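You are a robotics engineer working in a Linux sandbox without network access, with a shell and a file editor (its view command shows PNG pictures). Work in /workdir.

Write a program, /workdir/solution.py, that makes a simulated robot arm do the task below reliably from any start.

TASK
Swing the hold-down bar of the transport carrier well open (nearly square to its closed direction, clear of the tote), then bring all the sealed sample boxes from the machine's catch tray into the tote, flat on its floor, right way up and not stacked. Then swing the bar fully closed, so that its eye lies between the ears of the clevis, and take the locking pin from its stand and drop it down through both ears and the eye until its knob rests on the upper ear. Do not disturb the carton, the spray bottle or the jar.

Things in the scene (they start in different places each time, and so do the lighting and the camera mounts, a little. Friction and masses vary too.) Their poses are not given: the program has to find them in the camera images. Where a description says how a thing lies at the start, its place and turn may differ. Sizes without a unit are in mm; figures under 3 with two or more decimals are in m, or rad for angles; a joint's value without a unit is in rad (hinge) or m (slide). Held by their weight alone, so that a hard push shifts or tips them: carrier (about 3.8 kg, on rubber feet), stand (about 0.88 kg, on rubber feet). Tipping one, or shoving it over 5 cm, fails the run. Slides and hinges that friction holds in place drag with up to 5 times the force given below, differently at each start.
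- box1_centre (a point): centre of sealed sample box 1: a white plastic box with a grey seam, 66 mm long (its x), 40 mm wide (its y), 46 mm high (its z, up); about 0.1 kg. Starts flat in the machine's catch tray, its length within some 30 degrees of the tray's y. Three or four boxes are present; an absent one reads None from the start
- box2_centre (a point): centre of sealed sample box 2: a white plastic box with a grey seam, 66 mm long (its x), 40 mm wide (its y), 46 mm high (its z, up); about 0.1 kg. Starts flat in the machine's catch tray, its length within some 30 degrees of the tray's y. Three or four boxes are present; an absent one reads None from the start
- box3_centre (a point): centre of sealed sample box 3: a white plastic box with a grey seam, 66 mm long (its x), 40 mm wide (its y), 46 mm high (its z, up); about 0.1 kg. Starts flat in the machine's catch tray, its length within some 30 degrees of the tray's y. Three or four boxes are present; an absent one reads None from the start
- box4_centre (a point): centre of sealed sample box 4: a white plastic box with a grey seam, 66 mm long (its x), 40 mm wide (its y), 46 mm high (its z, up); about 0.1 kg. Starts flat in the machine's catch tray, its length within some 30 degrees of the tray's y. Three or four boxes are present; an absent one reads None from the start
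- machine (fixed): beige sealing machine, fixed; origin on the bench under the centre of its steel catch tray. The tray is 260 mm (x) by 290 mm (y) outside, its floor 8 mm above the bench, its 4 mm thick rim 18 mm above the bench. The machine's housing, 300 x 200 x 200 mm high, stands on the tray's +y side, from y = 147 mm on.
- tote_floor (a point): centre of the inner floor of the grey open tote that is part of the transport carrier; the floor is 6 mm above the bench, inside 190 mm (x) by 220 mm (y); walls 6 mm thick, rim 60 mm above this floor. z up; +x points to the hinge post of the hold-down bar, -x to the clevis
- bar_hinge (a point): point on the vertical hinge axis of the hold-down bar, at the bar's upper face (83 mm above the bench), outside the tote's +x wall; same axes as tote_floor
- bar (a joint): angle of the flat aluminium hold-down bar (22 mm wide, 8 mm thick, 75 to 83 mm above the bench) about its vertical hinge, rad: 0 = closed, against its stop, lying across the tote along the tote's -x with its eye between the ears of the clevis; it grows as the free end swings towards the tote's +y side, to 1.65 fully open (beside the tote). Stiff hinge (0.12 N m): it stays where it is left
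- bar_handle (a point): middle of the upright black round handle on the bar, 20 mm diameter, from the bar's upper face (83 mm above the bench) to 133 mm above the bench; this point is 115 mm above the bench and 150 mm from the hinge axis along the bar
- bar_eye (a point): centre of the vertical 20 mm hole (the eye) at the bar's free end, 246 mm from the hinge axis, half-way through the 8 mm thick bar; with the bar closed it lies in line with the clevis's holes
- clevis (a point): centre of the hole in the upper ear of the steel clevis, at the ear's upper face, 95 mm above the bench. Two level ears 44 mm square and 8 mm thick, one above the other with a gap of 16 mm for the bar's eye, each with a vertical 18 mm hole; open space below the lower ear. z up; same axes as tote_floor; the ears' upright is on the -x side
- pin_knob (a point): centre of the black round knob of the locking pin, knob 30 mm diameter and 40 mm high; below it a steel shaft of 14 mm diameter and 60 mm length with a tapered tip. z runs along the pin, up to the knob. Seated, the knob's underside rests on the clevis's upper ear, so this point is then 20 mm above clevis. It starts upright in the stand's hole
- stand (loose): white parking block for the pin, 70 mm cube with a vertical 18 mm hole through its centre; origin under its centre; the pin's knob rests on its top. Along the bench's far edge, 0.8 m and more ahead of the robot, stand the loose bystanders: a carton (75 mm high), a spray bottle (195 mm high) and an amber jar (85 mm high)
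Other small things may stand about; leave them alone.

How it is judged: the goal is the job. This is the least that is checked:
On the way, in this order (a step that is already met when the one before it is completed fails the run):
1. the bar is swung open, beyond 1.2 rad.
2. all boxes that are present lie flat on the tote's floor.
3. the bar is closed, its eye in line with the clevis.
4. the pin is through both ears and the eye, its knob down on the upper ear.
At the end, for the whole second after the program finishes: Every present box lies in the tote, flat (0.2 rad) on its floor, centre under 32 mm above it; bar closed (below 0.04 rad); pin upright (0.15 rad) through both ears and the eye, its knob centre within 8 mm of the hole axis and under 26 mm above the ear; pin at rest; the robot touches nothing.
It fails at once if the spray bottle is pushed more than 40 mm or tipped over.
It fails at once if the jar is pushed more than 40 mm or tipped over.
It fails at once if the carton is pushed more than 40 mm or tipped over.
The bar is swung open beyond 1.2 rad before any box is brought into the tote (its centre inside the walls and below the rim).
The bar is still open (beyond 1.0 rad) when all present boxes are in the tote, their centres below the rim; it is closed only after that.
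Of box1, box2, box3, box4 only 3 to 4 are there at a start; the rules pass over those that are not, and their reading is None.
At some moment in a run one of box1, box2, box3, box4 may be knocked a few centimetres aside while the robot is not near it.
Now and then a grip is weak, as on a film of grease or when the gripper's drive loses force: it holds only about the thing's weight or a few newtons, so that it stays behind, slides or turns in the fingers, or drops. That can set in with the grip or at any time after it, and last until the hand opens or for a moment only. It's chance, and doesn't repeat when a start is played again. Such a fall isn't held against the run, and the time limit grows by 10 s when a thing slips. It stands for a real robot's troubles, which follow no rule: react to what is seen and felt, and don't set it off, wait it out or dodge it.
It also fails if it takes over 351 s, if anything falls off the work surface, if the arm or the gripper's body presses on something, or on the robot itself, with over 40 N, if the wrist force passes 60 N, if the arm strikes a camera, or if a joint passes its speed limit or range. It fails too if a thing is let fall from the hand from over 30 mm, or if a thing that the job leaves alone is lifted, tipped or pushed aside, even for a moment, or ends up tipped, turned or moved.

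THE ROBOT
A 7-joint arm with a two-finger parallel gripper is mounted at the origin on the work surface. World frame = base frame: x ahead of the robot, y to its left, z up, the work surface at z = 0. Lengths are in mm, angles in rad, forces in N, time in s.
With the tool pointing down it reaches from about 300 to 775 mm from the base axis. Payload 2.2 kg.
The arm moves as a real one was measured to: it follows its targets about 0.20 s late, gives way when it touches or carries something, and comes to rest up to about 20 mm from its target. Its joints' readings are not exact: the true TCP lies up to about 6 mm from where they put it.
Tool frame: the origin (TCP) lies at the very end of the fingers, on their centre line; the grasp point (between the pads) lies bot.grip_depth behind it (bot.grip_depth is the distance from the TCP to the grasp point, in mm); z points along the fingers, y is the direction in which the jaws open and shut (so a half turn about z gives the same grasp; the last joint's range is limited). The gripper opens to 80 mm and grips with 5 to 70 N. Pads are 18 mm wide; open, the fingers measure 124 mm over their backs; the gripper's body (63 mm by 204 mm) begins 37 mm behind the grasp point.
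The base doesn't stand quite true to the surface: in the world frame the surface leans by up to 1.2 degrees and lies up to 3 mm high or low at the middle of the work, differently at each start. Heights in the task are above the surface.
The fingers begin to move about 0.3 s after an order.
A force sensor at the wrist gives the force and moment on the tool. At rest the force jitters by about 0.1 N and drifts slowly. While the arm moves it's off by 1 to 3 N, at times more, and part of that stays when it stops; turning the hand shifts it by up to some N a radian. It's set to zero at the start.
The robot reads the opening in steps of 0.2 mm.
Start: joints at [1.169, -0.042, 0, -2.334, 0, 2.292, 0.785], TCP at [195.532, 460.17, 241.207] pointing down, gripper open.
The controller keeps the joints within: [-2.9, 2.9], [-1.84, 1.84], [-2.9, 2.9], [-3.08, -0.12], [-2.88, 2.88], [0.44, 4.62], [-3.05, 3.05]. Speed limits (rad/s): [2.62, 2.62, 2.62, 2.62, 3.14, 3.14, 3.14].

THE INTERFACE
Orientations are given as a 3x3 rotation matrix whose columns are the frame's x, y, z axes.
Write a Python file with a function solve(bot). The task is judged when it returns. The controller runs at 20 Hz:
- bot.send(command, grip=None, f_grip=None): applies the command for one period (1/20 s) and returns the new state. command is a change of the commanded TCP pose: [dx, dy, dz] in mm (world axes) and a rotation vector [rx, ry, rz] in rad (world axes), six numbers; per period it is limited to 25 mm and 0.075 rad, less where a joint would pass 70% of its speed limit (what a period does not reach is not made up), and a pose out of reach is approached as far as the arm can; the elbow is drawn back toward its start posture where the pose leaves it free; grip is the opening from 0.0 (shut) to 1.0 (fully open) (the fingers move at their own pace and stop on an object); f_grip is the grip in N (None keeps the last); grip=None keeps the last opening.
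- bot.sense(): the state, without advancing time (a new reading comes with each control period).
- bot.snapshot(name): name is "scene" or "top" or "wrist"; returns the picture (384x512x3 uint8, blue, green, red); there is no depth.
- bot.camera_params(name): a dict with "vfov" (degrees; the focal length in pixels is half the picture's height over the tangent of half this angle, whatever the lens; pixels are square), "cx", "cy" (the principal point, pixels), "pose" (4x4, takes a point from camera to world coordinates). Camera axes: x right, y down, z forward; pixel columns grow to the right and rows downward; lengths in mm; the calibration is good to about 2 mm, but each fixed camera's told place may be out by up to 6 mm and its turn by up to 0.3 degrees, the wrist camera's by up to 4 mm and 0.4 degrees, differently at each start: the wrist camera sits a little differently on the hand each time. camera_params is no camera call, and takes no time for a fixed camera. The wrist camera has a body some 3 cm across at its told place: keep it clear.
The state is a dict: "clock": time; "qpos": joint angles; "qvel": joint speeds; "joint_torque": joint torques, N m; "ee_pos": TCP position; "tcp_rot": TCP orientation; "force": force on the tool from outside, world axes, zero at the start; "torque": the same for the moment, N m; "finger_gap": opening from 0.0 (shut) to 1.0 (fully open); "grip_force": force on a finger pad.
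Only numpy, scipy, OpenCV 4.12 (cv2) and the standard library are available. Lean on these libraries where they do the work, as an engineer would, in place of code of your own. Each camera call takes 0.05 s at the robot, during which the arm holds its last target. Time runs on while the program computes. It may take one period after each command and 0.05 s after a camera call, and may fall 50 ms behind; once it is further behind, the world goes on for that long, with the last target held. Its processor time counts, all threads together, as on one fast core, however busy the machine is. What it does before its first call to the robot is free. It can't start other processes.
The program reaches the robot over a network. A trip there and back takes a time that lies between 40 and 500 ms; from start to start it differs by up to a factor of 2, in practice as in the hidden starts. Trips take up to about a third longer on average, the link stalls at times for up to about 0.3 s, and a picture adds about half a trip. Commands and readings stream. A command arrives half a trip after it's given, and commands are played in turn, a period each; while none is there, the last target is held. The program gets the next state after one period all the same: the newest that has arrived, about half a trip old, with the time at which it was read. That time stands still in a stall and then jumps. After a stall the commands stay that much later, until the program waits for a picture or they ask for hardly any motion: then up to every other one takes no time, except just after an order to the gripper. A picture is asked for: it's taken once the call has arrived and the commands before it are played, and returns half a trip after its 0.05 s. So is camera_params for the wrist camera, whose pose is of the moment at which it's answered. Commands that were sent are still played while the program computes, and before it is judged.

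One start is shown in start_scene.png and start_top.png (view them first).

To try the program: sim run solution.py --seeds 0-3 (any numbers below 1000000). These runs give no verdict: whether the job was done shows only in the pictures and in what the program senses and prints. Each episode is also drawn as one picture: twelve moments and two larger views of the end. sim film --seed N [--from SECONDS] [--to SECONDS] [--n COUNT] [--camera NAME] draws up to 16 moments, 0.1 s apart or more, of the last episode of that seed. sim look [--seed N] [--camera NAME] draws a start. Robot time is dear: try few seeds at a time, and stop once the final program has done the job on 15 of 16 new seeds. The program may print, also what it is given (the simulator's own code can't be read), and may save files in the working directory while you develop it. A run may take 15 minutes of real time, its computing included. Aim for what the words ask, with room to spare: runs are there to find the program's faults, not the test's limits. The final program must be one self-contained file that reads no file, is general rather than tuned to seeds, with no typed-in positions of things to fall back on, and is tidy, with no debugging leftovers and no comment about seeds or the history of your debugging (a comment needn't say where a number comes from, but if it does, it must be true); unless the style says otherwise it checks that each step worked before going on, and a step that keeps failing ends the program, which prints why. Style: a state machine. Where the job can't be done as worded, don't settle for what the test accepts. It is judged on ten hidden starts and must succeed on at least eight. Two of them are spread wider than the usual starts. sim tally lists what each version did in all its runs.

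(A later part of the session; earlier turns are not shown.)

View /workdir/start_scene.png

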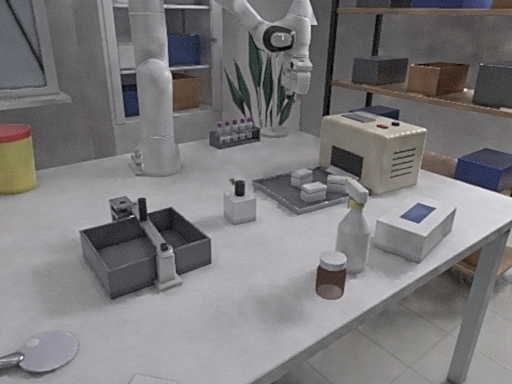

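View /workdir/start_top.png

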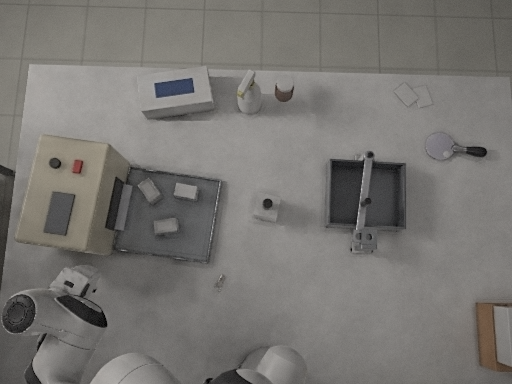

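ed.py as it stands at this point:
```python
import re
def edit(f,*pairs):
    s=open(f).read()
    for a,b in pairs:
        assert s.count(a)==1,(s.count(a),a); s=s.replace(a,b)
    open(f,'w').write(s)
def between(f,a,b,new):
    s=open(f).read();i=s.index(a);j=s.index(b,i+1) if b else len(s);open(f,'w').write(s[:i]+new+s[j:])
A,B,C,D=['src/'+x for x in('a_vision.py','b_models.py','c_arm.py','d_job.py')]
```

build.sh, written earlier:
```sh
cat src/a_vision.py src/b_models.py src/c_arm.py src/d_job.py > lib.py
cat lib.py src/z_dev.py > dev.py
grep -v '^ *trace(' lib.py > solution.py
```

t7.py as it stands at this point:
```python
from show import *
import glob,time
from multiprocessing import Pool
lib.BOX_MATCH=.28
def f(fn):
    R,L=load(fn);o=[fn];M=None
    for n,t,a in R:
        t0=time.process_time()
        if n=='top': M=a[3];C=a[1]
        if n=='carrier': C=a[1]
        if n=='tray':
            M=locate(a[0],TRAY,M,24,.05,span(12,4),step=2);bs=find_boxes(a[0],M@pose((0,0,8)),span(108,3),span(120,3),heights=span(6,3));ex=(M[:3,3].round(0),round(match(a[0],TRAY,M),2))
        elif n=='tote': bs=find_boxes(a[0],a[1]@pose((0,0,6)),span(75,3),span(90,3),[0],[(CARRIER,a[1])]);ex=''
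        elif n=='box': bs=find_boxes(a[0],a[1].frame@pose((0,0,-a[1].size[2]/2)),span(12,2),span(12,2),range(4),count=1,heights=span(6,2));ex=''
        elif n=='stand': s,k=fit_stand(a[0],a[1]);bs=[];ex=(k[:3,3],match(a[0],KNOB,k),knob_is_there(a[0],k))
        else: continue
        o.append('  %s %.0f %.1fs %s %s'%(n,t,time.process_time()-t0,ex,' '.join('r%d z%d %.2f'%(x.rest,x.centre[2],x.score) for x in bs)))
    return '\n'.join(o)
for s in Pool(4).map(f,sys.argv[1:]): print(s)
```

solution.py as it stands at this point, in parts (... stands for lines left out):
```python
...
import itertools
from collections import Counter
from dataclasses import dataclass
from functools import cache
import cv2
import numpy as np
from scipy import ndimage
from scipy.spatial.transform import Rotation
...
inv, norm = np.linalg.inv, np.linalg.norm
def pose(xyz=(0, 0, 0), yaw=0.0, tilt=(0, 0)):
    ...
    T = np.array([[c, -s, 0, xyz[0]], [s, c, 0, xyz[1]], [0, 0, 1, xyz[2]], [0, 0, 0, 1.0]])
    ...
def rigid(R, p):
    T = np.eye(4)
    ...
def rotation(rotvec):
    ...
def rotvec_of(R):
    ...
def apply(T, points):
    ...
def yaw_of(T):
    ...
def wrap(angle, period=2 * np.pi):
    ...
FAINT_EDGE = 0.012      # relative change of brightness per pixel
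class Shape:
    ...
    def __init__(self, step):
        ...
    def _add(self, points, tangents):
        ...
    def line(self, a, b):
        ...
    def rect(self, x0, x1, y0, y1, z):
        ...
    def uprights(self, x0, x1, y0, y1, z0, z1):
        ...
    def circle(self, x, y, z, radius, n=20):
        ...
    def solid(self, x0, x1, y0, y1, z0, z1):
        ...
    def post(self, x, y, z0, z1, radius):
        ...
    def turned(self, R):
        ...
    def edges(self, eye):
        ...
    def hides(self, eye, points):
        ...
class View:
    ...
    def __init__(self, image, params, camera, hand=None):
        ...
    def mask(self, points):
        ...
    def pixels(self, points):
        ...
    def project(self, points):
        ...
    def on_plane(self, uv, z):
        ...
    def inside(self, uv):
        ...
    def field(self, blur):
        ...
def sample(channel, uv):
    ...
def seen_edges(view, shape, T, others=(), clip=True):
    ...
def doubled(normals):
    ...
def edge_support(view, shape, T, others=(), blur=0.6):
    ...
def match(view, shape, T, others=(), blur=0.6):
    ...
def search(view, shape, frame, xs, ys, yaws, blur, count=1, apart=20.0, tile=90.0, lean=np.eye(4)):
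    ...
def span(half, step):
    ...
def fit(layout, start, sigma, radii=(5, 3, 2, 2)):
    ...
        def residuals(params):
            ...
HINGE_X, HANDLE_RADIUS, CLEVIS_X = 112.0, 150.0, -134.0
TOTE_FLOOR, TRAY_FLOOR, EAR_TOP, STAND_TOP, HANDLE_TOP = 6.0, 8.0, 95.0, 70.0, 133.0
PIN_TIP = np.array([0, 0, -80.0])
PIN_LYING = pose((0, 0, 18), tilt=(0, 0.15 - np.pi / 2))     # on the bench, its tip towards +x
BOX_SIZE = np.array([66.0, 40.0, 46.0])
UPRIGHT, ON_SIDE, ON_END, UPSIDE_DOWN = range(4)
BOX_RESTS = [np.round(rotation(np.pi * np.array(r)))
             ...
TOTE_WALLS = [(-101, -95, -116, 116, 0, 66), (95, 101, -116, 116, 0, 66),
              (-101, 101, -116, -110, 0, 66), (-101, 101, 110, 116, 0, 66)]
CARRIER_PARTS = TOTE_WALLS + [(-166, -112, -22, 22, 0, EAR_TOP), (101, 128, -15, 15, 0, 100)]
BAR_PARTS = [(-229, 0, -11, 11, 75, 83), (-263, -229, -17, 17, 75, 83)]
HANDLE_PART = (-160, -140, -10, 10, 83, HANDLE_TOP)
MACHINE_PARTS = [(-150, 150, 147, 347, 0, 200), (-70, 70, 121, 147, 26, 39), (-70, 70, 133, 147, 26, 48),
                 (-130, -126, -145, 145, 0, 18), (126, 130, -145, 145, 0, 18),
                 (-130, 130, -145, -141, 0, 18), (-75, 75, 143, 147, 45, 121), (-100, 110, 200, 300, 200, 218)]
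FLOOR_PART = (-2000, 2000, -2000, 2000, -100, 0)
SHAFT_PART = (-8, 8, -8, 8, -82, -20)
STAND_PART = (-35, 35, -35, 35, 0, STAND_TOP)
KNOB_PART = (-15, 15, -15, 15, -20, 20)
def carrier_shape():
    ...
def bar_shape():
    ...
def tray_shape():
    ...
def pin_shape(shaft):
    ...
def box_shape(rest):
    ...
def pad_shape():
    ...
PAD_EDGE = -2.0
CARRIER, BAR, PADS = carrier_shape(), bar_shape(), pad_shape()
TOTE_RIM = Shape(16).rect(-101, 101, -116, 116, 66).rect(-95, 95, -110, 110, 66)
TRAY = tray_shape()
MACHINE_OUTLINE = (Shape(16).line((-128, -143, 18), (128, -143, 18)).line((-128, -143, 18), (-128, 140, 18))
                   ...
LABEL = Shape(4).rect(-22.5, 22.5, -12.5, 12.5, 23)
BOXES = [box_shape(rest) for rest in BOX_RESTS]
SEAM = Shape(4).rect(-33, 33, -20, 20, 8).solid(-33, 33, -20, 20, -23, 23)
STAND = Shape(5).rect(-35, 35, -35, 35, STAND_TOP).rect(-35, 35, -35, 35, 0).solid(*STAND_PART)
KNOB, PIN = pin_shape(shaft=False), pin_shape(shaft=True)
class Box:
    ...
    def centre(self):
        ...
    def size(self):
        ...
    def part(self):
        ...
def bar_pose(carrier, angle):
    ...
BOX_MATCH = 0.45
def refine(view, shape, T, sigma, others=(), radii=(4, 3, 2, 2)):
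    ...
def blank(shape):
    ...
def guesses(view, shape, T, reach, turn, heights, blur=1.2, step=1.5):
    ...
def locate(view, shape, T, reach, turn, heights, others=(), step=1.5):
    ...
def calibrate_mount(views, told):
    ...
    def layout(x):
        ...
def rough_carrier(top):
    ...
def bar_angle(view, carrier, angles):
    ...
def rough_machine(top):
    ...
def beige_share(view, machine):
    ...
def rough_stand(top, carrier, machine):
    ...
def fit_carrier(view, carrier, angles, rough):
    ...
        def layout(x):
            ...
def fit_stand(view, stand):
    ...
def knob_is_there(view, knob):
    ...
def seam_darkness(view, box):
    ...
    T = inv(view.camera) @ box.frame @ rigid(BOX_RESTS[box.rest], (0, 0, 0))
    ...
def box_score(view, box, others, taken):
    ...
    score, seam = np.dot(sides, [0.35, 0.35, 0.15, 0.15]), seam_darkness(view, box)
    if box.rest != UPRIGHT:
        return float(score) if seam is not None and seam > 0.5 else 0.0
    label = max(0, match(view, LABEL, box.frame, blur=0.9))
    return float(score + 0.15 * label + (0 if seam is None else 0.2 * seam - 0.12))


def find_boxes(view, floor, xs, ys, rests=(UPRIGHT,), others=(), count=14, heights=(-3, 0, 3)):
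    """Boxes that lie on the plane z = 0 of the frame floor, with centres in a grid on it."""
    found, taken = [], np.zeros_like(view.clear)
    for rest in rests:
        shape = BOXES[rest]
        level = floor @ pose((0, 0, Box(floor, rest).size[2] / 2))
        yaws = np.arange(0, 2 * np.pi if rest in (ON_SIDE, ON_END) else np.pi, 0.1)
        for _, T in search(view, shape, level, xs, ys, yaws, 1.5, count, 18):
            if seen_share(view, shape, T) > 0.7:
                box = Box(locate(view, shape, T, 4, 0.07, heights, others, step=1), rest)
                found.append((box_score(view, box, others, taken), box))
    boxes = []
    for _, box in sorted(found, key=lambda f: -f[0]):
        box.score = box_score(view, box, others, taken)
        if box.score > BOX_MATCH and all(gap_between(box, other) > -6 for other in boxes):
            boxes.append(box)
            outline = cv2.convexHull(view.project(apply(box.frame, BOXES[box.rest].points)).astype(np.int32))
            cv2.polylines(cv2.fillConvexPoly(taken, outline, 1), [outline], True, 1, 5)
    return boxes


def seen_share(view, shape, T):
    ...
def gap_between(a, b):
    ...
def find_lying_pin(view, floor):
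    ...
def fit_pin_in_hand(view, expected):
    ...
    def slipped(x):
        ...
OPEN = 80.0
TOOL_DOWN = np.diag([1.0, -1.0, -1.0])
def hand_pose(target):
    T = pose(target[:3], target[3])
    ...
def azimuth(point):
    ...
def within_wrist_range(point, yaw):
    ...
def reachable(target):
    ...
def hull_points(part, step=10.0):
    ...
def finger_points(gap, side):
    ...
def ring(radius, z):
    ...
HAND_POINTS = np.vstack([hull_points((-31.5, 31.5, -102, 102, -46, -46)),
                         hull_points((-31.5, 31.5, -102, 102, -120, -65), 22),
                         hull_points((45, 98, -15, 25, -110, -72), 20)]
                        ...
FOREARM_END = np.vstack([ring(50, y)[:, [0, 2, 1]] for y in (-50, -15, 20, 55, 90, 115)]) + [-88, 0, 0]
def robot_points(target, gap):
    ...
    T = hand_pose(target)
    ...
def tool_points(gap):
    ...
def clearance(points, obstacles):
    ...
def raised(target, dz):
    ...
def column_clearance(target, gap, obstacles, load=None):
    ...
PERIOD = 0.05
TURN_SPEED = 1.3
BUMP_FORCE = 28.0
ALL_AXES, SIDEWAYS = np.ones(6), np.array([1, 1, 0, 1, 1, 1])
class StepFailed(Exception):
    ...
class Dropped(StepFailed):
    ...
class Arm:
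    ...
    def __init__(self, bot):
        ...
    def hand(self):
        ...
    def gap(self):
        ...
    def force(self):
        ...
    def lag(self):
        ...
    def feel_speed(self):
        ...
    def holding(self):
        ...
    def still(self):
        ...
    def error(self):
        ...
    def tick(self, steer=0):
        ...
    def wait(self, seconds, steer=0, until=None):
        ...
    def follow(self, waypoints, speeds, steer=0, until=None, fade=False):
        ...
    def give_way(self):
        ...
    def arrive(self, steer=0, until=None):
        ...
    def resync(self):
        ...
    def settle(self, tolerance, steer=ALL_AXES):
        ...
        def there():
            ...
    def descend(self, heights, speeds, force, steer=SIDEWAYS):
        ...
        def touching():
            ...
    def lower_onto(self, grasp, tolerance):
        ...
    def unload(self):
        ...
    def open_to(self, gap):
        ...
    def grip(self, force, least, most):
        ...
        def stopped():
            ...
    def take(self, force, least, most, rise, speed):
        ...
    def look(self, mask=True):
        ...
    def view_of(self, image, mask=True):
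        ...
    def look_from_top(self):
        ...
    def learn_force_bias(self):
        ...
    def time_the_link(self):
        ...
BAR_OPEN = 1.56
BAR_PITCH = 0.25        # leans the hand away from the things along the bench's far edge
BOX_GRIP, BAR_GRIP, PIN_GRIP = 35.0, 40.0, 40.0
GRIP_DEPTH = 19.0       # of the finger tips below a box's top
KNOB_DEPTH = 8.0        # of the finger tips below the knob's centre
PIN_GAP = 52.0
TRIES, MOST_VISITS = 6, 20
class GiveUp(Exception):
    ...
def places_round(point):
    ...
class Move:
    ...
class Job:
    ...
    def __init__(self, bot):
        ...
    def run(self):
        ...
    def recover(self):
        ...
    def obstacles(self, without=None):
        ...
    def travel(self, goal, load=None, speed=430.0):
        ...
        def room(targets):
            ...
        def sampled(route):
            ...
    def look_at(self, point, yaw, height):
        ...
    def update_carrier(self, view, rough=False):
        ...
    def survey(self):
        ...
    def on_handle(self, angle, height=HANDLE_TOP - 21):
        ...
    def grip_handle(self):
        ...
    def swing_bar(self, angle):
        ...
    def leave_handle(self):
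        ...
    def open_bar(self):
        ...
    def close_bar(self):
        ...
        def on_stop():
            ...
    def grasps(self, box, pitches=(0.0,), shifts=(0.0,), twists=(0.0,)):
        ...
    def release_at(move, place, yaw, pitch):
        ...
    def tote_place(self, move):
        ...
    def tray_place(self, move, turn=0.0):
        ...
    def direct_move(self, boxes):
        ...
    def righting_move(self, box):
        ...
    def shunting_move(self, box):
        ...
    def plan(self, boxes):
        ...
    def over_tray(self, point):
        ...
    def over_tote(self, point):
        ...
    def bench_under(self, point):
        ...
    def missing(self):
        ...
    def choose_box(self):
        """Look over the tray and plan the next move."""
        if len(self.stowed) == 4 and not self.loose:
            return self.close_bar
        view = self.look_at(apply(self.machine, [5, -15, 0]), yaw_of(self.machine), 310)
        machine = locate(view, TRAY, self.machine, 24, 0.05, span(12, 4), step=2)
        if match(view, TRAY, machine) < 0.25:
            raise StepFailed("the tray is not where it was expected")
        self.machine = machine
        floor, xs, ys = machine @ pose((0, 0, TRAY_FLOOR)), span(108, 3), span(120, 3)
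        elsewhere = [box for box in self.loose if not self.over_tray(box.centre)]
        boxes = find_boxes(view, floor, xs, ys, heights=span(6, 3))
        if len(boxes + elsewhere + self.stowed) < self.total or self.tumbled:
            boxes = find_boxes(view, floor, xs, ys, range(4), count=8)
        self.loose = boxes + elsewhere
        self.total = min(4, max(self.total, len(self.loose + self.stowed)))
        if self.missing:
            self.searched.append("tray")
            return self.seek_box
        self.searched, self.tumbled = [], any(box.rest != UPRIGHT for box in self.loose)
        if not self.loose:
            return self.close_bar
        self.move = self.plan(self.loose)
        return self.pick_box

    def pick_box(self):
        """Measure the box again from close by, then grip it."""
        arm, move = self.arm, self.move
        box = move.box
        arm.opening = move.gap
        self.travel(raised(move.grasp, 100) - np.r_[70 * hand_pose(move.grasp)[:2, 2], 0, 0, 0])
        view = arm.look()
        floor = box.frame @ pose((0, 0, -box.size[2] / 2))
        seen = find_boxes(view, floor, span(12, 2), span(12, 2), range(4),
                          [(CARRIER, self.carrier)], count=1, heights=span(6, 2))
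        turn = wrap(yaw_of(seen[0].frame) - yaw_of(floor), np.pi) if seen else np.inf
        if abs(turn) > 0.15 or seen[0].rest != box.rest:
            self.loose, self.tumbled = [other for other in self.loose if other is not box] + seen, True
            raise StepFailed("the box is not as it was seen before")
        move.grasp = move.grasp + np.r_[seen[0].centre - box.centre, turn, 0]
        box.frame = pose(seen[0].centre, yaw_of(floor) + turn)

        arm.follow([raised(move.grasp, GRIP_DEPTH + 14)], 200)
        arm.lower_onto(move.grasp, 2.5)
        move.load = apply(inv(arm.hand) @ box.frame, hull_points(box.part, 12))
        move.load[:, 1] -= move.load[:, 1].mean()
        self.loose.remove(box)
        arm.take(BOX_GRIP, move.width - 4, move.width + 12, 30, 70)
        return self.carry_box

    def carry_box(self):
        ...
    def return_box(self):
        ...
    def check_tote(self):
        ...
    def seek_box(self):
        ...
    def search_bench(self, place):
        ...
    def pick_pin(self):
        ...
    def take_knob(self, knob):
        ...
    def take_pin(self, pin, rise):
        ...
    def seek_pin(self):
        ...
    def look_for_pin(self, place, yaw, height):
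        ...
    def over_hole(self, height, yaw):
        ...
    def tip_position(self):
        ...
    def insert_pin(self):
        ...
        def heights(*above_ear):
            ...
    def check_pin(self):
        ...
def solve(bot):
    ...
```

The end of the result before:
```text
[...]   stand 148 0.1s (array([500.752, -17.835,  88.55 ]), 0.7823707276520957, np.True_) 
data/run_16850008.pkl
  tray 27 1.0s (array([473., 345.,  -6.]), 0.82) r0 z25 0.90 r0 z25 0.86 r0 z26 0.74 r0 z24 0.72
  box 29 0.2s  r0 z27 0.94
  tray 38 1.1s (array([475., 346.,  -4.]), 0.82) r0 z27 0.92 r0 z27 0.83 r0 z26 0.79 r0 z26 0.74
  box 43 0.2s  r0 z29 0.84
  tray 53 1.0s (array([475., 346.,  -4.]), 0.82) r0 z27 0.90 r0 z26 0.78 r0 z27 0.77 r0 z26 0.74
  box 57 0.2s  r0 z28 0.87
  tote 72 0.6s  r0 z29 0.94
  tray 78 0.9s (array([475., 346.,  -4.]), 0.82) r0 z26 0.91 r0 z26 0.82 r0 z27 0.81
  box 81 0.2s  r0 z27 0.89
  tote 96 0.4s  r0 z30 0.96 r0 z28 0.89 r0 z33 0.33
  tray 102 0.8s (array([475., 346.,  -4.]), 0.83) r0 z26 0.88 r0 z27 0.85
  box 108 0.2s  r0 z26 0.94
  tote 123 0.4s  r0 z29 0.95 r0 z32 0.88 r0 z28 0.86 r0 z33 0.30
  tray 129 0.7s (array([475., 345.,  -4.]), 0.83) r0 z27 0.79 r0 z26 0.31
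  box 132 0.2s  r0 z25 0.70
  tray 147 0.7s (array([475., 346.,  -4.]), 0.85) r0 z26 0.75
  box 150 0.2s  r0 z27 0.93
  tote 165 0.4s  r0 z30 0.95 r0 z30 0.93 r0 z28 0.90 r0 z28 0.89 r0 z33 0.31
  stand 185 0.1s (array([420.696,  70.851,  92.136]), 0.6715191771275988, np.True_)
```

```bash
cd /workdir; cat > e4.py <<'E'
from ed import *
edit(B,("count=14, heights=(-3, 0, 3)):","count=14):"),
('''            if seen_share(view, shape, T) > 0.7:
                box = Box(locate(view, shape, T, 4, 0.07, heights, others, step=1), rest)
                found''','''            if seen_share(view, shape, T) < 0.7:
                continue
            for _, U in search(view, shape, T, span(5, 1), span(5, 1), span(0.12, 0.03), 0.9, 2, 2.5):
                box = Box(refine(view, shape, U, [2, 2, 0.4, 0.04], others, (2, 2)), rest)
                found'''))
edit(D,(", heights=span(6, 3))",")"),(", count=1, heights=span(6, 2))",", count=1)"))
E
python3 e4.py; sh build.sh; sed -i 's/,heights=span(6,3)//; s/,heights=span(6,2)//; s/a\[1\].frame@pose((0,0,-a\[1\].size\[2\]\/2))/pose(np.r_[a[1].centre[:2],M[2,3]+8],yaw_of(a[1].frame))/' t7.py; OMP_NUM_THREADS=1 python3 t7.py data/run*.pkl | grep -v stand | sed 's/(array.*]), //' | paste -sd' ' | fold -w 200; time sim run dev.py --seeds 19,24,18,6 > out.txt; grep -v ' carrier \|\.[0-9]* plan\| s  [cp]' out.txt | cut -c1-220
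```

```text
data/run_16149228.pkl   tray 34 0.6s 0.88) r0 z34 0.92 r0 z34 0.85 r0 z34 0.82   box 36 0.1s  r0 z34 0.86   tote 54 0.4s  r0 z30 0.93 r0 z29 0.33   tray 59 1.0s 0.82) r0 z34 0.84 r0 z34 0.83   box 64 
0.2s  r0 z34 0.94   tote 85 0.5s  r0 z30 0.95 r0 z29 0.88 r0 z30 0.44   tray 90 1.1s 0.87) r0 z34 0.83 r0 z34 0.29   box 95 0.2s  r0 z34 0.74   tote 115 0.5s  r0 z30 0.93 r0 z29 0.92 r0 z29 0.91 r0 z3
0 0.44 data/run_16799226.pkl   tray 25 0.9s 0.85) r0 z31 0.87 r0 z31 0.87 r0 z31 0.76 r0 z31 0.31   box 27 0.2s  r0 z31 0.80   tote 42 0.4s  r0 z28 0.92   tray 46 0.9s 0.82) r0 z31 0.82 r0 z31 0.78   
box 53 0.2s  r0 z31 0.75   tote 68 0.4s  r0 z28 0.94 r0 z27 0.85   tray 73 0.9s 0.81) r0 z31 0.69 r0 z31 0.33   box 78 0.1s  r0 z31 0.31   tray 81 0.8s 0.86) r0 z31 0.82 r0 z31 0.29   box 86 0.1s  r0 
z31 0.48   tray 97 0.7s 0.77) r0 z32 0.79   box 99 0.1s  r0 z32 0.77   tote 119 0.4s  r0 z28 0.94 r0 z26 0.85 r0 z28 0.85 r0 z28 0.33   tray 123 0.8s 0.78)  data/run_16806634.pkl   tray 29 0.9s 0.84) 
r0 z28 0.79 r0 z28 0.75 r0 z28 0.71 r0 z28 0.34   box 31 0.1s  r0 z28 0.94   tote 46 0.4s  r0 z22 0.93   tray 51 1.0s 0.86) r0 z28 0.77 r0 z28 0.76 r0 z28 0.37   box 54 0.2s  r0 z28 0.95   tote 69 0.5
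s  r0 z22 0.94 r0 z22 0.86 r0 z22 0.39   tray 74 0.8s 0.87) r0 z28 0.73 r0 z28 0.37   box 76 0.1s  r0 z28 0.72   tray 94 0.8s 0.84) r0 z27 0.72   box 99 0.2s  r0 z27 0.92   tote 116 0.5s  r0 z21 0.93 
r0 z21 0.89 r0 z21 0.85   tray 121 1.1s 0.83)  data/run_16850008.pkl   tray 27 0.8s 0.82) r0 z25 0.90 r0 z25 0.86 r0 z25 0.73 r0 z25 0.71   box 29 0.1s  r0 z25 0.87   tray 38 0.8s 0.82) r0 z27 0.92 r0
 z27 0.79 r0 z27 0.74 r0 z27 0.78   box 43 0.1s  r0 z27 0.85   tray 53 0.8s 0.82) r0 z26 0.90 r0 z26 0.78 r0 z26 0.77 r0 z26 0.73   box 57 0.2s  r0 z26 0.89   tote 72 0.4s  r0 z30 0.94   tray 78 0.8s 
0.82) r0 z26 0.90 r0 z26 0.82 r0 z26 0.81   box 81 0.1s  r0 z27 0.92   tote 96 0.3s  r0 z30 0.96 r0 z28 0.88 r0 z29 0.28   tray 102 0.7s 0.83) r0 z26 0.88 r0 z26 0.85   box 108 0.1s  r0 z26 0.93   tot
e 123 0.3s  r0 z30 0.95 r0 z31 0.89 r0 z28 0.86 r0 z29 0.29   tray 129 0.8s 0.83) r0 z26 0.78 r0 z26 0.31   box 132 0.2s  r0 z26 0.73   tray 147 0.7s 0.85) r0 z26 0.76   box 150 0.1s  r0 z26 0.91   to
te 165 0.4s  r0 z30 0.95 r0 z31 0.92 r0 z28 0.89 r0 z29 0.88 r0 z29 0.31
seed 19: ran (172.88 s, 6.98 s of it while the program computed)
  peaks (forces smoothed over 0.04 s; joint_speed as a share of its limit): {'wrist_N': 11.32, 'joint_speed': 0.62}
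  printed:
       0.1 s  survey
          .1.6 top [ 533.4 -212.2    1.1] y0.011 | 0.240 | [524.3 339.2  -6.1] y-0.178 | [463.   94.2   0. ] y-0.100
          .8.8 mount [ 77.6   7.5 -92.3] y1.571 | [ 80.1   9.2 -90.4] y1.571
       8.8 s  open_bar
          .25.9 tray [535.7 331.4   0.8] y-0.173 | B0[514.6 243.1  31.8] y1.73 s0.88 B0[490.8 399.   31.8] y2.50 s0.87 B0[597.4 411.5  31.8] y-0.14 s0.74
          .28.4 box B0[514.6 243.1  31.8] y1.73 s0.88 | B0[510.3 245.9  31.9] y1.76 s0.77
              the grip is weak: gripping again
          .44.1 set down False | -2.015 | [-1.11  0.6   2.88] | [-1.72  1.27 -5.99  0.    0.   -0.01] | 39.523
          .47.1 tote [ 534.6 -225.1   -1.5] y0.014 | B0[ 582.8 -270.3   28.2] y0.03 s0.93
          .51.7 tray [537.2 329.8   1.4] y-0.169 | B0[491.4 397.8  32.4] y2.49 s0.83 B0[596.8 410.7  32.4] y-0.14 s0.76
          .58.6 box B0[491.4 397.8  32.4] y2.49 s0.83 | B0[488.1 403.3  32.5] y2.50 s0.80
              the grip is weak: gripping again
          .74.7 set down False | -2.918 | [-0.79  0.66  2.22] | [-1.95  1.19 -5.08  0.    0.    0.  ] | 65.396
          .77.7 tote [ 534.4 -224.9   -2.1] y0.015 | B0[ 582.7 -270.    27.8] y0.03 s0.92 B0[ 494.6 -272.2   26.4] y1.58 s0.85
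          .82.4 tray [537.  329.7   1.7] y-0.168 | B0[596.8 410.5  32.6] y-0.14 s0.82
          .89.0 box B0[596.8 410.5  32.6] y-0.14 s0.82 | B0[592.7 415.3  32.8] y-0.13 s0.76
          .98.8 set down False | -1.941 | [-0.5  -0.62  2.29] | [-2.92 -2.25 -6.06 -0.    0.01 -0.01] | 66.007
          .104.3 tray [535.5 331.4   0.6] y-0.174 | B0[540.3 282.   31.6] y-0.18 s0.86
          .106.3 box B0[540.3 282.   31.6] y-0.18 s0.86 | B0[535.4 285.1  31.8] y-0.19 s0.85
          .118.7 set down True | -1.185 | [-1.39  0.15  3.8 ] | [-1.58  0.88 -6.81  0.    0.   -0.01] | 39.523
          .121.7 tote [ 534.7 -225.    -1.6] y0.016 | B0[ 582.9 -269.8   28.5] y0.03 s0.95 B0[ 494.6 -272.2   26.8] y1.57 s0.88 B0[ 579.2 -180.3   27.9] y0.03 s0.86
          .126.4 tray [536.2 330.7  -0. ] y-0.173
          .145.9 stand [464.8  88.8   1.3] y-0.061 | [464.6  88.6  91.2] y-0.061 | 0.608 | True
          .153.3 lifted 4.507
     154.8 s  insert_pin
          .159.5 pin [ -1.8   0.2 -10. ] y0.001 | 0.769 | [-1.   0.  -6.6] y0.001 | [ 0.01  0.02 -1.  ]
          .164.5 aimed [ 0.47 -0.38  4.52]
          .168.5 inserted [  0.51   1.65 -59.04] | [-2.26  2.83  7.83]
          .171.4 knob [ 397.3 -227.3  108.9] y0.018 | [-0.83 -1.75 -3.3 ] | 0.618
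    Done after 171 s.
    saved data/run_17472428.pkl trips [0.1583, 0.1417, 0.1583]
seed 24: ran (276.3 s, 11.32 s of it while the program computed)
  peaks (forces smoothed over 0.04 s; joint_speed as a share of its limit): {'wrist_N': 13.95, 'joint_speed': 0.64}
  printed:
       0.1 s  survey
          .1.5 top [ 563.7 -103.2   -4.9] y-0.131 | 0.450 | [430.9 418.6   1.2] y0.584 | [445.9 157.8   0. ] y0.500
          .7.9 mount [ 77.6   7.5 -92.3] y1.571 | [ 76.3   9.9 -92.4] y1.571
       7.9 s  open_bar
          .26.7 tray [448.9 416.1   3.6] y0.606 | B0[363.1 434.7  34.6] y-3.02 s0.89 B0[519.5 391.4  34.6] y-2.65 s0.89 B0[432.1 351.1  34.5] y2.55 s0.88 B0[460.7 467.9  34.6] y0.71 s0.85
          .28.6 box B0[519.5 391.4  34.6] y-2.65 s0.89 | B0[513.1 392.6  34.6] y-2.63 s0.83
              the grip is weak: gripping again
          .42.4 set down False | -6.519 | [-0.27  0.2   0.51] | [-1.5   0.46 -1.48  0.    0.   -0.  ] | 39.523
          .45.5 tote [ 573.4 -115.7   -0. ] y-0.114 | B0[ 618.6 -166.9   29.3] y-0.11 s0.93 B0[643.3 -59.2  30.8] y-0.07 s0.49
          .49.6 tray [449.5 416.4   4.3] y0.609 | B0[363.  434.9  35.3] y-3.02 s0.92 B0[442.1 291.6  35.2] y2.55 s0.91 B0[460.  467.7  35.3] y0.71 s0.87
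          .52.2 box B0[442.1 291.6  35.2] y2.55 s0.91 | B0[438.5 293.1  35.1] y2.57 s0.63
          .63.3 set down True | 0.284 | [-1.28  0.74  4.1 ] | [-1.58  0.4  -8.28 -0.    0.01 -0.  ] | 39.727
          .66.2 tote [ 573.4 -115.7   -0. ] y-0.112 | B0[ 618.8 -166.6   29.5] y-0.11 s0.94 B0[ 525.1 -159.1   27.8] y-0.11 s0.88
          .71.5 tray [450.5 415.5   4.4] y0.607 | B0[364.  434.1  35.4] y-3.02 s0.92 B0[460.9 467.   35.4] y0.71 s0.87
          .74.2 box B0[460.9 467.   35.4] y0.71 s0.87 | B0[457.6 469.4  35.7] y0.71 s0.84
          .84.8 set down False | -1.853 | [-0.95  0.16  2.91] | [-2.44  0.28 -6.15 -0.    0.   -0.  ] | 65.600
          .87.8 tote [ 573.4 -115.7   -0. ] y-0.112 | B0[ 618.8 -166.7   29.5] y-0.11 s0.94 B0[ 525.2 -159.1   27.8] y-0.11 s0.92 B0[536.1 -74.8  28.6] y1.44 s0.84
          .92.2 tray [450.3 415.6   4.1] y0.607 | B0[363.7 434.2  35.1] y-3.02 s0.91
          .95.1 box B0[363.7 434.2  35.1] y-3.02 s0.91 | B0[358.6 436.4  35.2] y-3.02 s0.82
              the grip is weak: gripping again
          .108.5 set down True | 1.024 | [-1.33 -0.48  4.43] | [-1.85 -2.34 -9.02 -0.01  0.    0.01] | 65.396
          .111.7 tray [449.2 416.    4. ] y0.605 | B0[484.1 379.7  35. ] y2.95 s0.88
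          .113.9 box B0[484.1 379.7  35. ] y2.95 s0.88 | B0[479.8 381.3  35.1] y2.95 s0.85
          .125.0 set down True | -2.269 | [-1.52  0.14  4.  ] | [-1.43  0.64 -5.73 -0.    0.   -0.01] | 39.523
          .128.0 tote [ 573.4 -115.8   -0.1] y-0.112 | B0[ 618.7 -166.6   29.5] y-0.10 s0.96 B0[ 525.2 -159.    27.9] y-0.10 s0.93 B0[535.8 -74.4  28.4] y1.44 s0.87 B0[624.4 -75.5  30.1] y-0.10 s0.80 B0[ 633.9 -125.8   3
          .132.4 tray [450.1 415.7   3.9] y0.607
          .152.4 stand [457.1 151.9   4.2] y0.530 | [454.9 150.6  94.1] y0.530 | 0.734 | True
          .159.1 lifted -3.749
     160.5 s  insert_pin
          .164.8 pin [-1.6  0.3 -9.4] y0.000 | 0.739 | [-0.9  0.  -6.5] y0.000 | [ 0.02  0.03 -1.  ]
          .169.4 aimed [ 0.56 -0.2   5.25]
          .173.3 inserted [  0.58   1.05 -58.02] | [-2.88  1.87  8.79]
          .176.1 knob [ 442.7 -104.5  125.5] y-0.111 | [ 5.42 -4.48 10.55] | 0.602
          .182.4 lifted -6.008
     183.9 s  insert_pin
          .185.2 pin [-1.4 -0.2 -6.5] y0.004 | 0.606 | [-1.   0.  -7.6] y0.005 | [ 0.02  0.04 -1.  ]
          .189.6 aimed [ 0.53 -0.43  5.66]
          .193.2 inserted [  3.15   1.96 -49.79] | [ 0.16  1.96 10.71]
              insert_pin failed: the pin stopped 50 mm into the hole
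     195.0 s  recover
     195.7 s  insert_pin
          .197.0 pin [-1.8  1.  -5.6] y0.004 | 0.627 | [-1.4 -0.2 -6.5] y0.004 | [ 0.02  0.06 -1.  ]
          .201.4 aimed [ 0.46 -0.38  5.63]
          .205.1 inserted [  3.16   1.18 -50.52] | [ 0.75  4.95 10.16]
              insert_pin failed: the pin stopped 51 mm into the hole
     206.9 s  recover
     207.6 s  insert_pin
          .208.9 pin [-2.2  1.2 -4.4] y0.004 | 0.650 | [-1.8  1.  -5.6] y0.004 | [ 0.02  0.07 -1.  ]
          .213.3 aimed [ 0.31 -0.71  5.05]
          .217.0 inserted [  2.65   1.8  -51.44] | [-0.39  3.24 10.54]
              insert_pin failed: the pin stopped 51 mm into the hole
     218.8 s  recover
     219.5 s  insert_pin
          .220.8 pin [-2.8  1.3 -3.3] y0.004 | 0.660 | [-2.2  1.2 -4.4] y0.004 | [ 0.02  0.07 -1.  ]
          .225.3 aimed [ 0.47 -0.38  5.39]
          .229.0 inserted [  2.56   1.73 -52.74] | [ 0.11  4.96 10.74]
              insert_pin failed: the pin stopped 53 mm into the hole
     230.8 s  recover
     231.5 s  insert_pin
          .232.8 pin [-3.6  0.1 -2.2] y0.004 | 0.688 | [-2.8  1.3 -3.3] y0.004 | [ 0.04  0.06 -1.  ]
          .237.2 aimed [ 0.46 -0.01  5.32]
          .240.9 inserted [  2.02   2.22 -53.48] | [-1.49  3.01 10.44]
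          .243.6 knob [ 442.2 -104.8  127.3] y-0.111 | [ 5.23 -4.87 12.66] | 0.626
          .249.9 lifted -4.621
     251.4 s  insert_pin
          .252.7 pin [-1.8 -0.2 -4.9] y-0.002 | 0.397 | [-1.5  0.  -7.5] y-0.002 | [ 0.05 -0.   -1.  ]
          .257.5 aimed [-0.49 -0.11  6.66]
          .261.2 inserted [  3.71  -0.53 -48.4 ] | [ 0.86 -0.08 11.81]
              insert_pin failed: the pin stopped 48 mm into the hole
     262.9 s  recover
     263.7 s  insert_pin
          .264.9 pin [-1.9 -0.  -4.7] y-0.002 | 0.385 | [-1.8 -0.2 -4.9] y-0.002 | [ 0.05  0.01 -1.  ]
          .269.5 aimed [ 0.46 -0.11  5.24]
          .273.1 inserted [  3.22  -0.93 -49.15] | [-0.51  1.16 10.96]
              insert_pin failed: the pin stopped 49 mm into the hole
    Giving up: insert_pin failed 6 times.
    saved data/run_17599411.pkl trips [0.125, 0.11669999999999997, 0.125]
seed 18: ran (198.79 s, 8.03 s of it while the program computed)
  peaks (forces smoothed over 0.04 s; joint_speed as a share of its limit): {'wrist_N': 11.0, 'joint_speed': 0.62}
  printed:
       0.1 s  survey
          .1.6 top [ 603.4 -155.8    2.2] y0.027 | 0.330 | [488.  342.2  -4.6] y0.006 | [487.4  80.9   0. ] y0.500
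          .8.2 mount [ 77.6   7.5 -92.3] y1.571 | [ 81.1   6.4 -87.9] y1.571
       8.2 s  open_bar
          .24.8 tray [493.2 342.2  -4.4] y0.007 | B0[447.  281.3  26.7] y0.28 s0.95 B0[515.7 364.9  26.7] y1.88 s0.86 B0[545.  296.6  26.6] y0.40 s0.82 B0[448.1 400.   26.7] y0.99 s0.76
          .26.9 box B0[447.  281.3  26.7] y0.28 s0.95 | B0[441.2 284.3  27. ] y0.30 s0.90
          .39.7 set down False | -6.785 | [-0.22  0.26  0.29] | [-1.29  0.38 -1.22  0.    0.   -0.  ] | 39.523
          .42.7 tote [ 609.2 -163.8    4.3] y0.027 | B0[ 660.5 -207.8   34.8] y0.04 s0.93
          .47.3 tray [492.7 341.9  -5.5] y0.001 | B0[545.5 296.7  25.5] y0.40 s0.82 B0[515.8 364.9  25.6] y1.88 s0.80 B0[447.7 399.7  25.6] y1.00 s0.73
          .49.8 box B0[515.8 364.9  25.6] y1.88 s0.80 | B0[512.4 369.   25.6] y1.91 s0.48
          .61.5 set down False | -7.646 | [-0.08  0.07 -0.69] | [-0.84  0.57 -0.35  0.    0.    0.  ] | 39.727
          .64.6 tote [ 609.1 -163.9    4. ] y0.028 | B0[ 660.1 -208.2   34.6] y0.02 s0.92 B0[ 568.5 -214.8   32.8] y0.01 s0.86
          .69.1 tray [492.7 342.   -4.8] y0.001 | B0[448.2 399.8  26.3] y1.00 s0.86 B0[545.5 296.6  26.3] y0.40 s0.83
          .73.0 box B0[545.5 296.6  26.3] y0.40 s0.83 | B0[538.4 298.1  26.7] y0.41 s0.88
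              the grip is weak: gripping again
              the grip is weak: gripping again
          .89.4 set down False | -7.400 | [ 0.05 -0.02 -0.51] | [-1.95  0.86 -0.6   0.    0.   -0.01] | 39.727
          .92.8 tote [ 609.2 -163.8    4.2] y0.029 | B0[ 659.9 -207.9   34.8] y0.03 s0.95 B0[ 568.5 -214.5   33. ] y0.01 s0.89 B0[ 568.7 -126.1   31.9] y0.04 s0.88
          .97.4 tray [492.6 342.1  -5.2] y0.003 | B0[447.9 399.8  25.9] y1.00 s0.83
          .104.2 box B0[447.9 399.8  25.9] y1.00 s0.83 | B0[447.8 405.3  26. ] y1.04 s0.57
          .118.2 set down False | -4.520 | [-0.63  0.22  1.63] | [-2.09  0.43 -3.48  0.    0.    0.  ] | 39.727
          .121.5 tote [ 609.  -163.7    4.1] y0.029 | B0[ 659.7 -207.6   34.6] y0.03 s0.93 B0[ 568.4 -214.4   32.9] y0.01 s0.91 B0[ 660.3 -117.5   33.5] y0.01 s0.88 B0[ 568.5 -125.9   31.7] y0.05 s0.87
          .139.8 stand [488.   77.5   2.3] y0.531 | [487.5  77.9  92.3] y0.531 | 0.807 | True
          .146.2 lifted 6.776
              pick_pin failed: the pin slides in the fingers
     148.6 s  recover
          .151.0 stand [489.3  78.3   3.2] y0.542 | [487.1  76.   93.2] y0.542 | 0.806 | True
          .157.5 lifted 7.877
              pick_pin failed: the pin slides in the fingers
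     160.1 s  recover
          .162.4 stand [489.5  77.5   3.6] y0.547 | [487.5  75.4  93.5] y0.547 | 0.826 | True
          .169.0 lifted 8.473
              pick_pin failed: the pin slides in the fingers
     171.5 s  recover
          .173.9 stand [489.7  76.8   3.8] y0.555 | [487.8  74.5  93.7] y0.555 | 0.805 | True
          .180.5 lifted 3.363
     181.9 s  insert_pin
          .185.3 pin [  0.    0.2 -10.4] y-0.002 | 0.796 | [ 0.6  0.  -7.3] y-0.002 | [ 0.    0.01 -1.  ]
          .190.5 aimed [0.39 0.12 2.94]
          .194.5 inserted [  0.87   1.18 -56.33] | [-1.33  1.37  8.12]
          .197.3 knob [ 470.6 -167.1  113.4] y0.030 | [-2.23 -2.05 -4.36] | 0.733
    Done after 197 s.
    saved data/run_17493127.pkl trips [0.1417, 0.1416, 0.13340000000000002]
seed 6: ran (89.59 s, 13.75 s of it while the program computed)
  peaks (forces smoothed over 0.04 s; joint_speed as a share of its limit): {'wrist_N': 4.09, 'joint_speed': 0.42}
  printed:
       0.1 s  survey
          .1.9 top [596.8 -95.9   1.5] y-0.051 | 0.450 | [435.1 366.4  -4.1] y-0.185 | [436.3  88.7   0. ] y-0.100
          .9.3 mount [ 77.6   7.5 -92.3] y1.571 | [ 78.9   5.7 -88. ] y1.571
       9.3 s  open_bar
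          .26.6 tray [437.  362.    2.3] y-0.192 | B0[472.7 350.9  33.2] y2.45 s0.89 B0[489.7 391.2  33.2] y2.45 s0.70 B0[382.8 355.9  33.3] y2.48 s0.69 B0[389.8 445.2  33.2] y-0.11 s0.56
          .28.8 box B0[382.8 355.9  33.3] y2.48 s0.69 | B0[378.4 359.   33.3] y2.49 s0.78
          .40.9 set down False | -3.279 | [-0.89  0.52  2.28] | [-1.8   0.12 -4.72 -0.    0.01 -0.  ] | 39.523
          .44.1 tote [601.3 -96.1   2.4] y-0.043 | B0[ 650.4 -143.7   31.3] y-0.03 s0.91
          .49.0 tray [437.1 361.7   2.2] y-0.192 | B0[489.8 390.4  33.2] y2.43 s0.84 B0[473.1 350.7  33.1] y2.45 s0.62 B0[391.  444.4  33.1] y-0.13 s0.57
          .53.6 box B0[473.1 350.7  33.1] y2.45 s0.62
              pick_box failed: the box is not as it was seen before
      53.6 s  recover
          .56.5 tray [436.9 361.9   2.3] y-0.193 | B0[472.7 351.   33.2] y2.45 s0.86 B0[489.8 391.2  33.2] y2.45 s0.67 B0[389.9 445.6  33.2] y-0.10 s0.61
          .60.1 box B0[472.7 351.   33.2] y2.45 s0.86
              pick_box failed: the box is not as it was seen before
      60.1 s  recover
          .63.0 tray [436.8 362.    2.3] y-0.192 | B0[472.7 351.   33.2] y2.45 s0.83 B0[490.1 391.1  33.3] y2.45 s0.66 B0[391.1 443.9  33.3] y-0.14 s0.58
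          .67.3 box B0[472.7 351.   33.2] y2.45 s0.83
              pick_box failed: the box is not as it was seen before
      67.3 s  recover
          .70.4 tray [436.8 361.9   2.4] y-0.192 | B0[489.7 391.3  33.3] y2.45 s0.84 B0[472.7 351.   33.3] y2.45 s0.59 B0[390.1 445.6  33.3] y-0.10 s0.54
          .73.8 box B0[472.7 351.   33.3] y2.45 s0.59
              pick_box failed: the box is not as it was seen before
      73.8 s  recover
          .76.7 tray [436.8 362.    2.4] y-0.193 | B0[472.7 350.9  33.3] y2.45 s0.85 B0[489.7 391.3  33.3] y2.45 s0.66 B0[390.3 444.7  33.3] y-0.13 s0.60
          .80.7 box B0[472.7 350.9  33.3] y2.45 s0.85
              pick_box failed: the box is not as it was seen before
      80.7 s  recover
          .83.6 tray [436.8 362.    2.3] y-0.192 | B0[489.7 391.3  33.3] y2.45 s0.85 B0[472.6 351.   33.3] y2.45 s0.62 B0[389.9 445.3  33.3] y-0.11 s0.56
          .88.0 box B0[472.6 351.   33.3] y2.45 s0.62
              pick_box failed: the box is not as it was seen before
    Giving up: pick_box failed 6 times.
    saved data/run_17339859.pkl trips [0.19999999999999998, 0.19170000000000004, 0.19999999999999996]
seed 6 drawn, picture: /workdir/pics/film_9_6.png
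seed 18 drawn, picture: /workdir/pics/film_9_18.png
seed 19 drawn, picture: /workdir/pics/film_9_19.png
seed 24 drawn, picture: /workdir/pics/film_9_24.png
4 run

real	6m52.566s
user	0m0.048s
sys	0m0.002s
```

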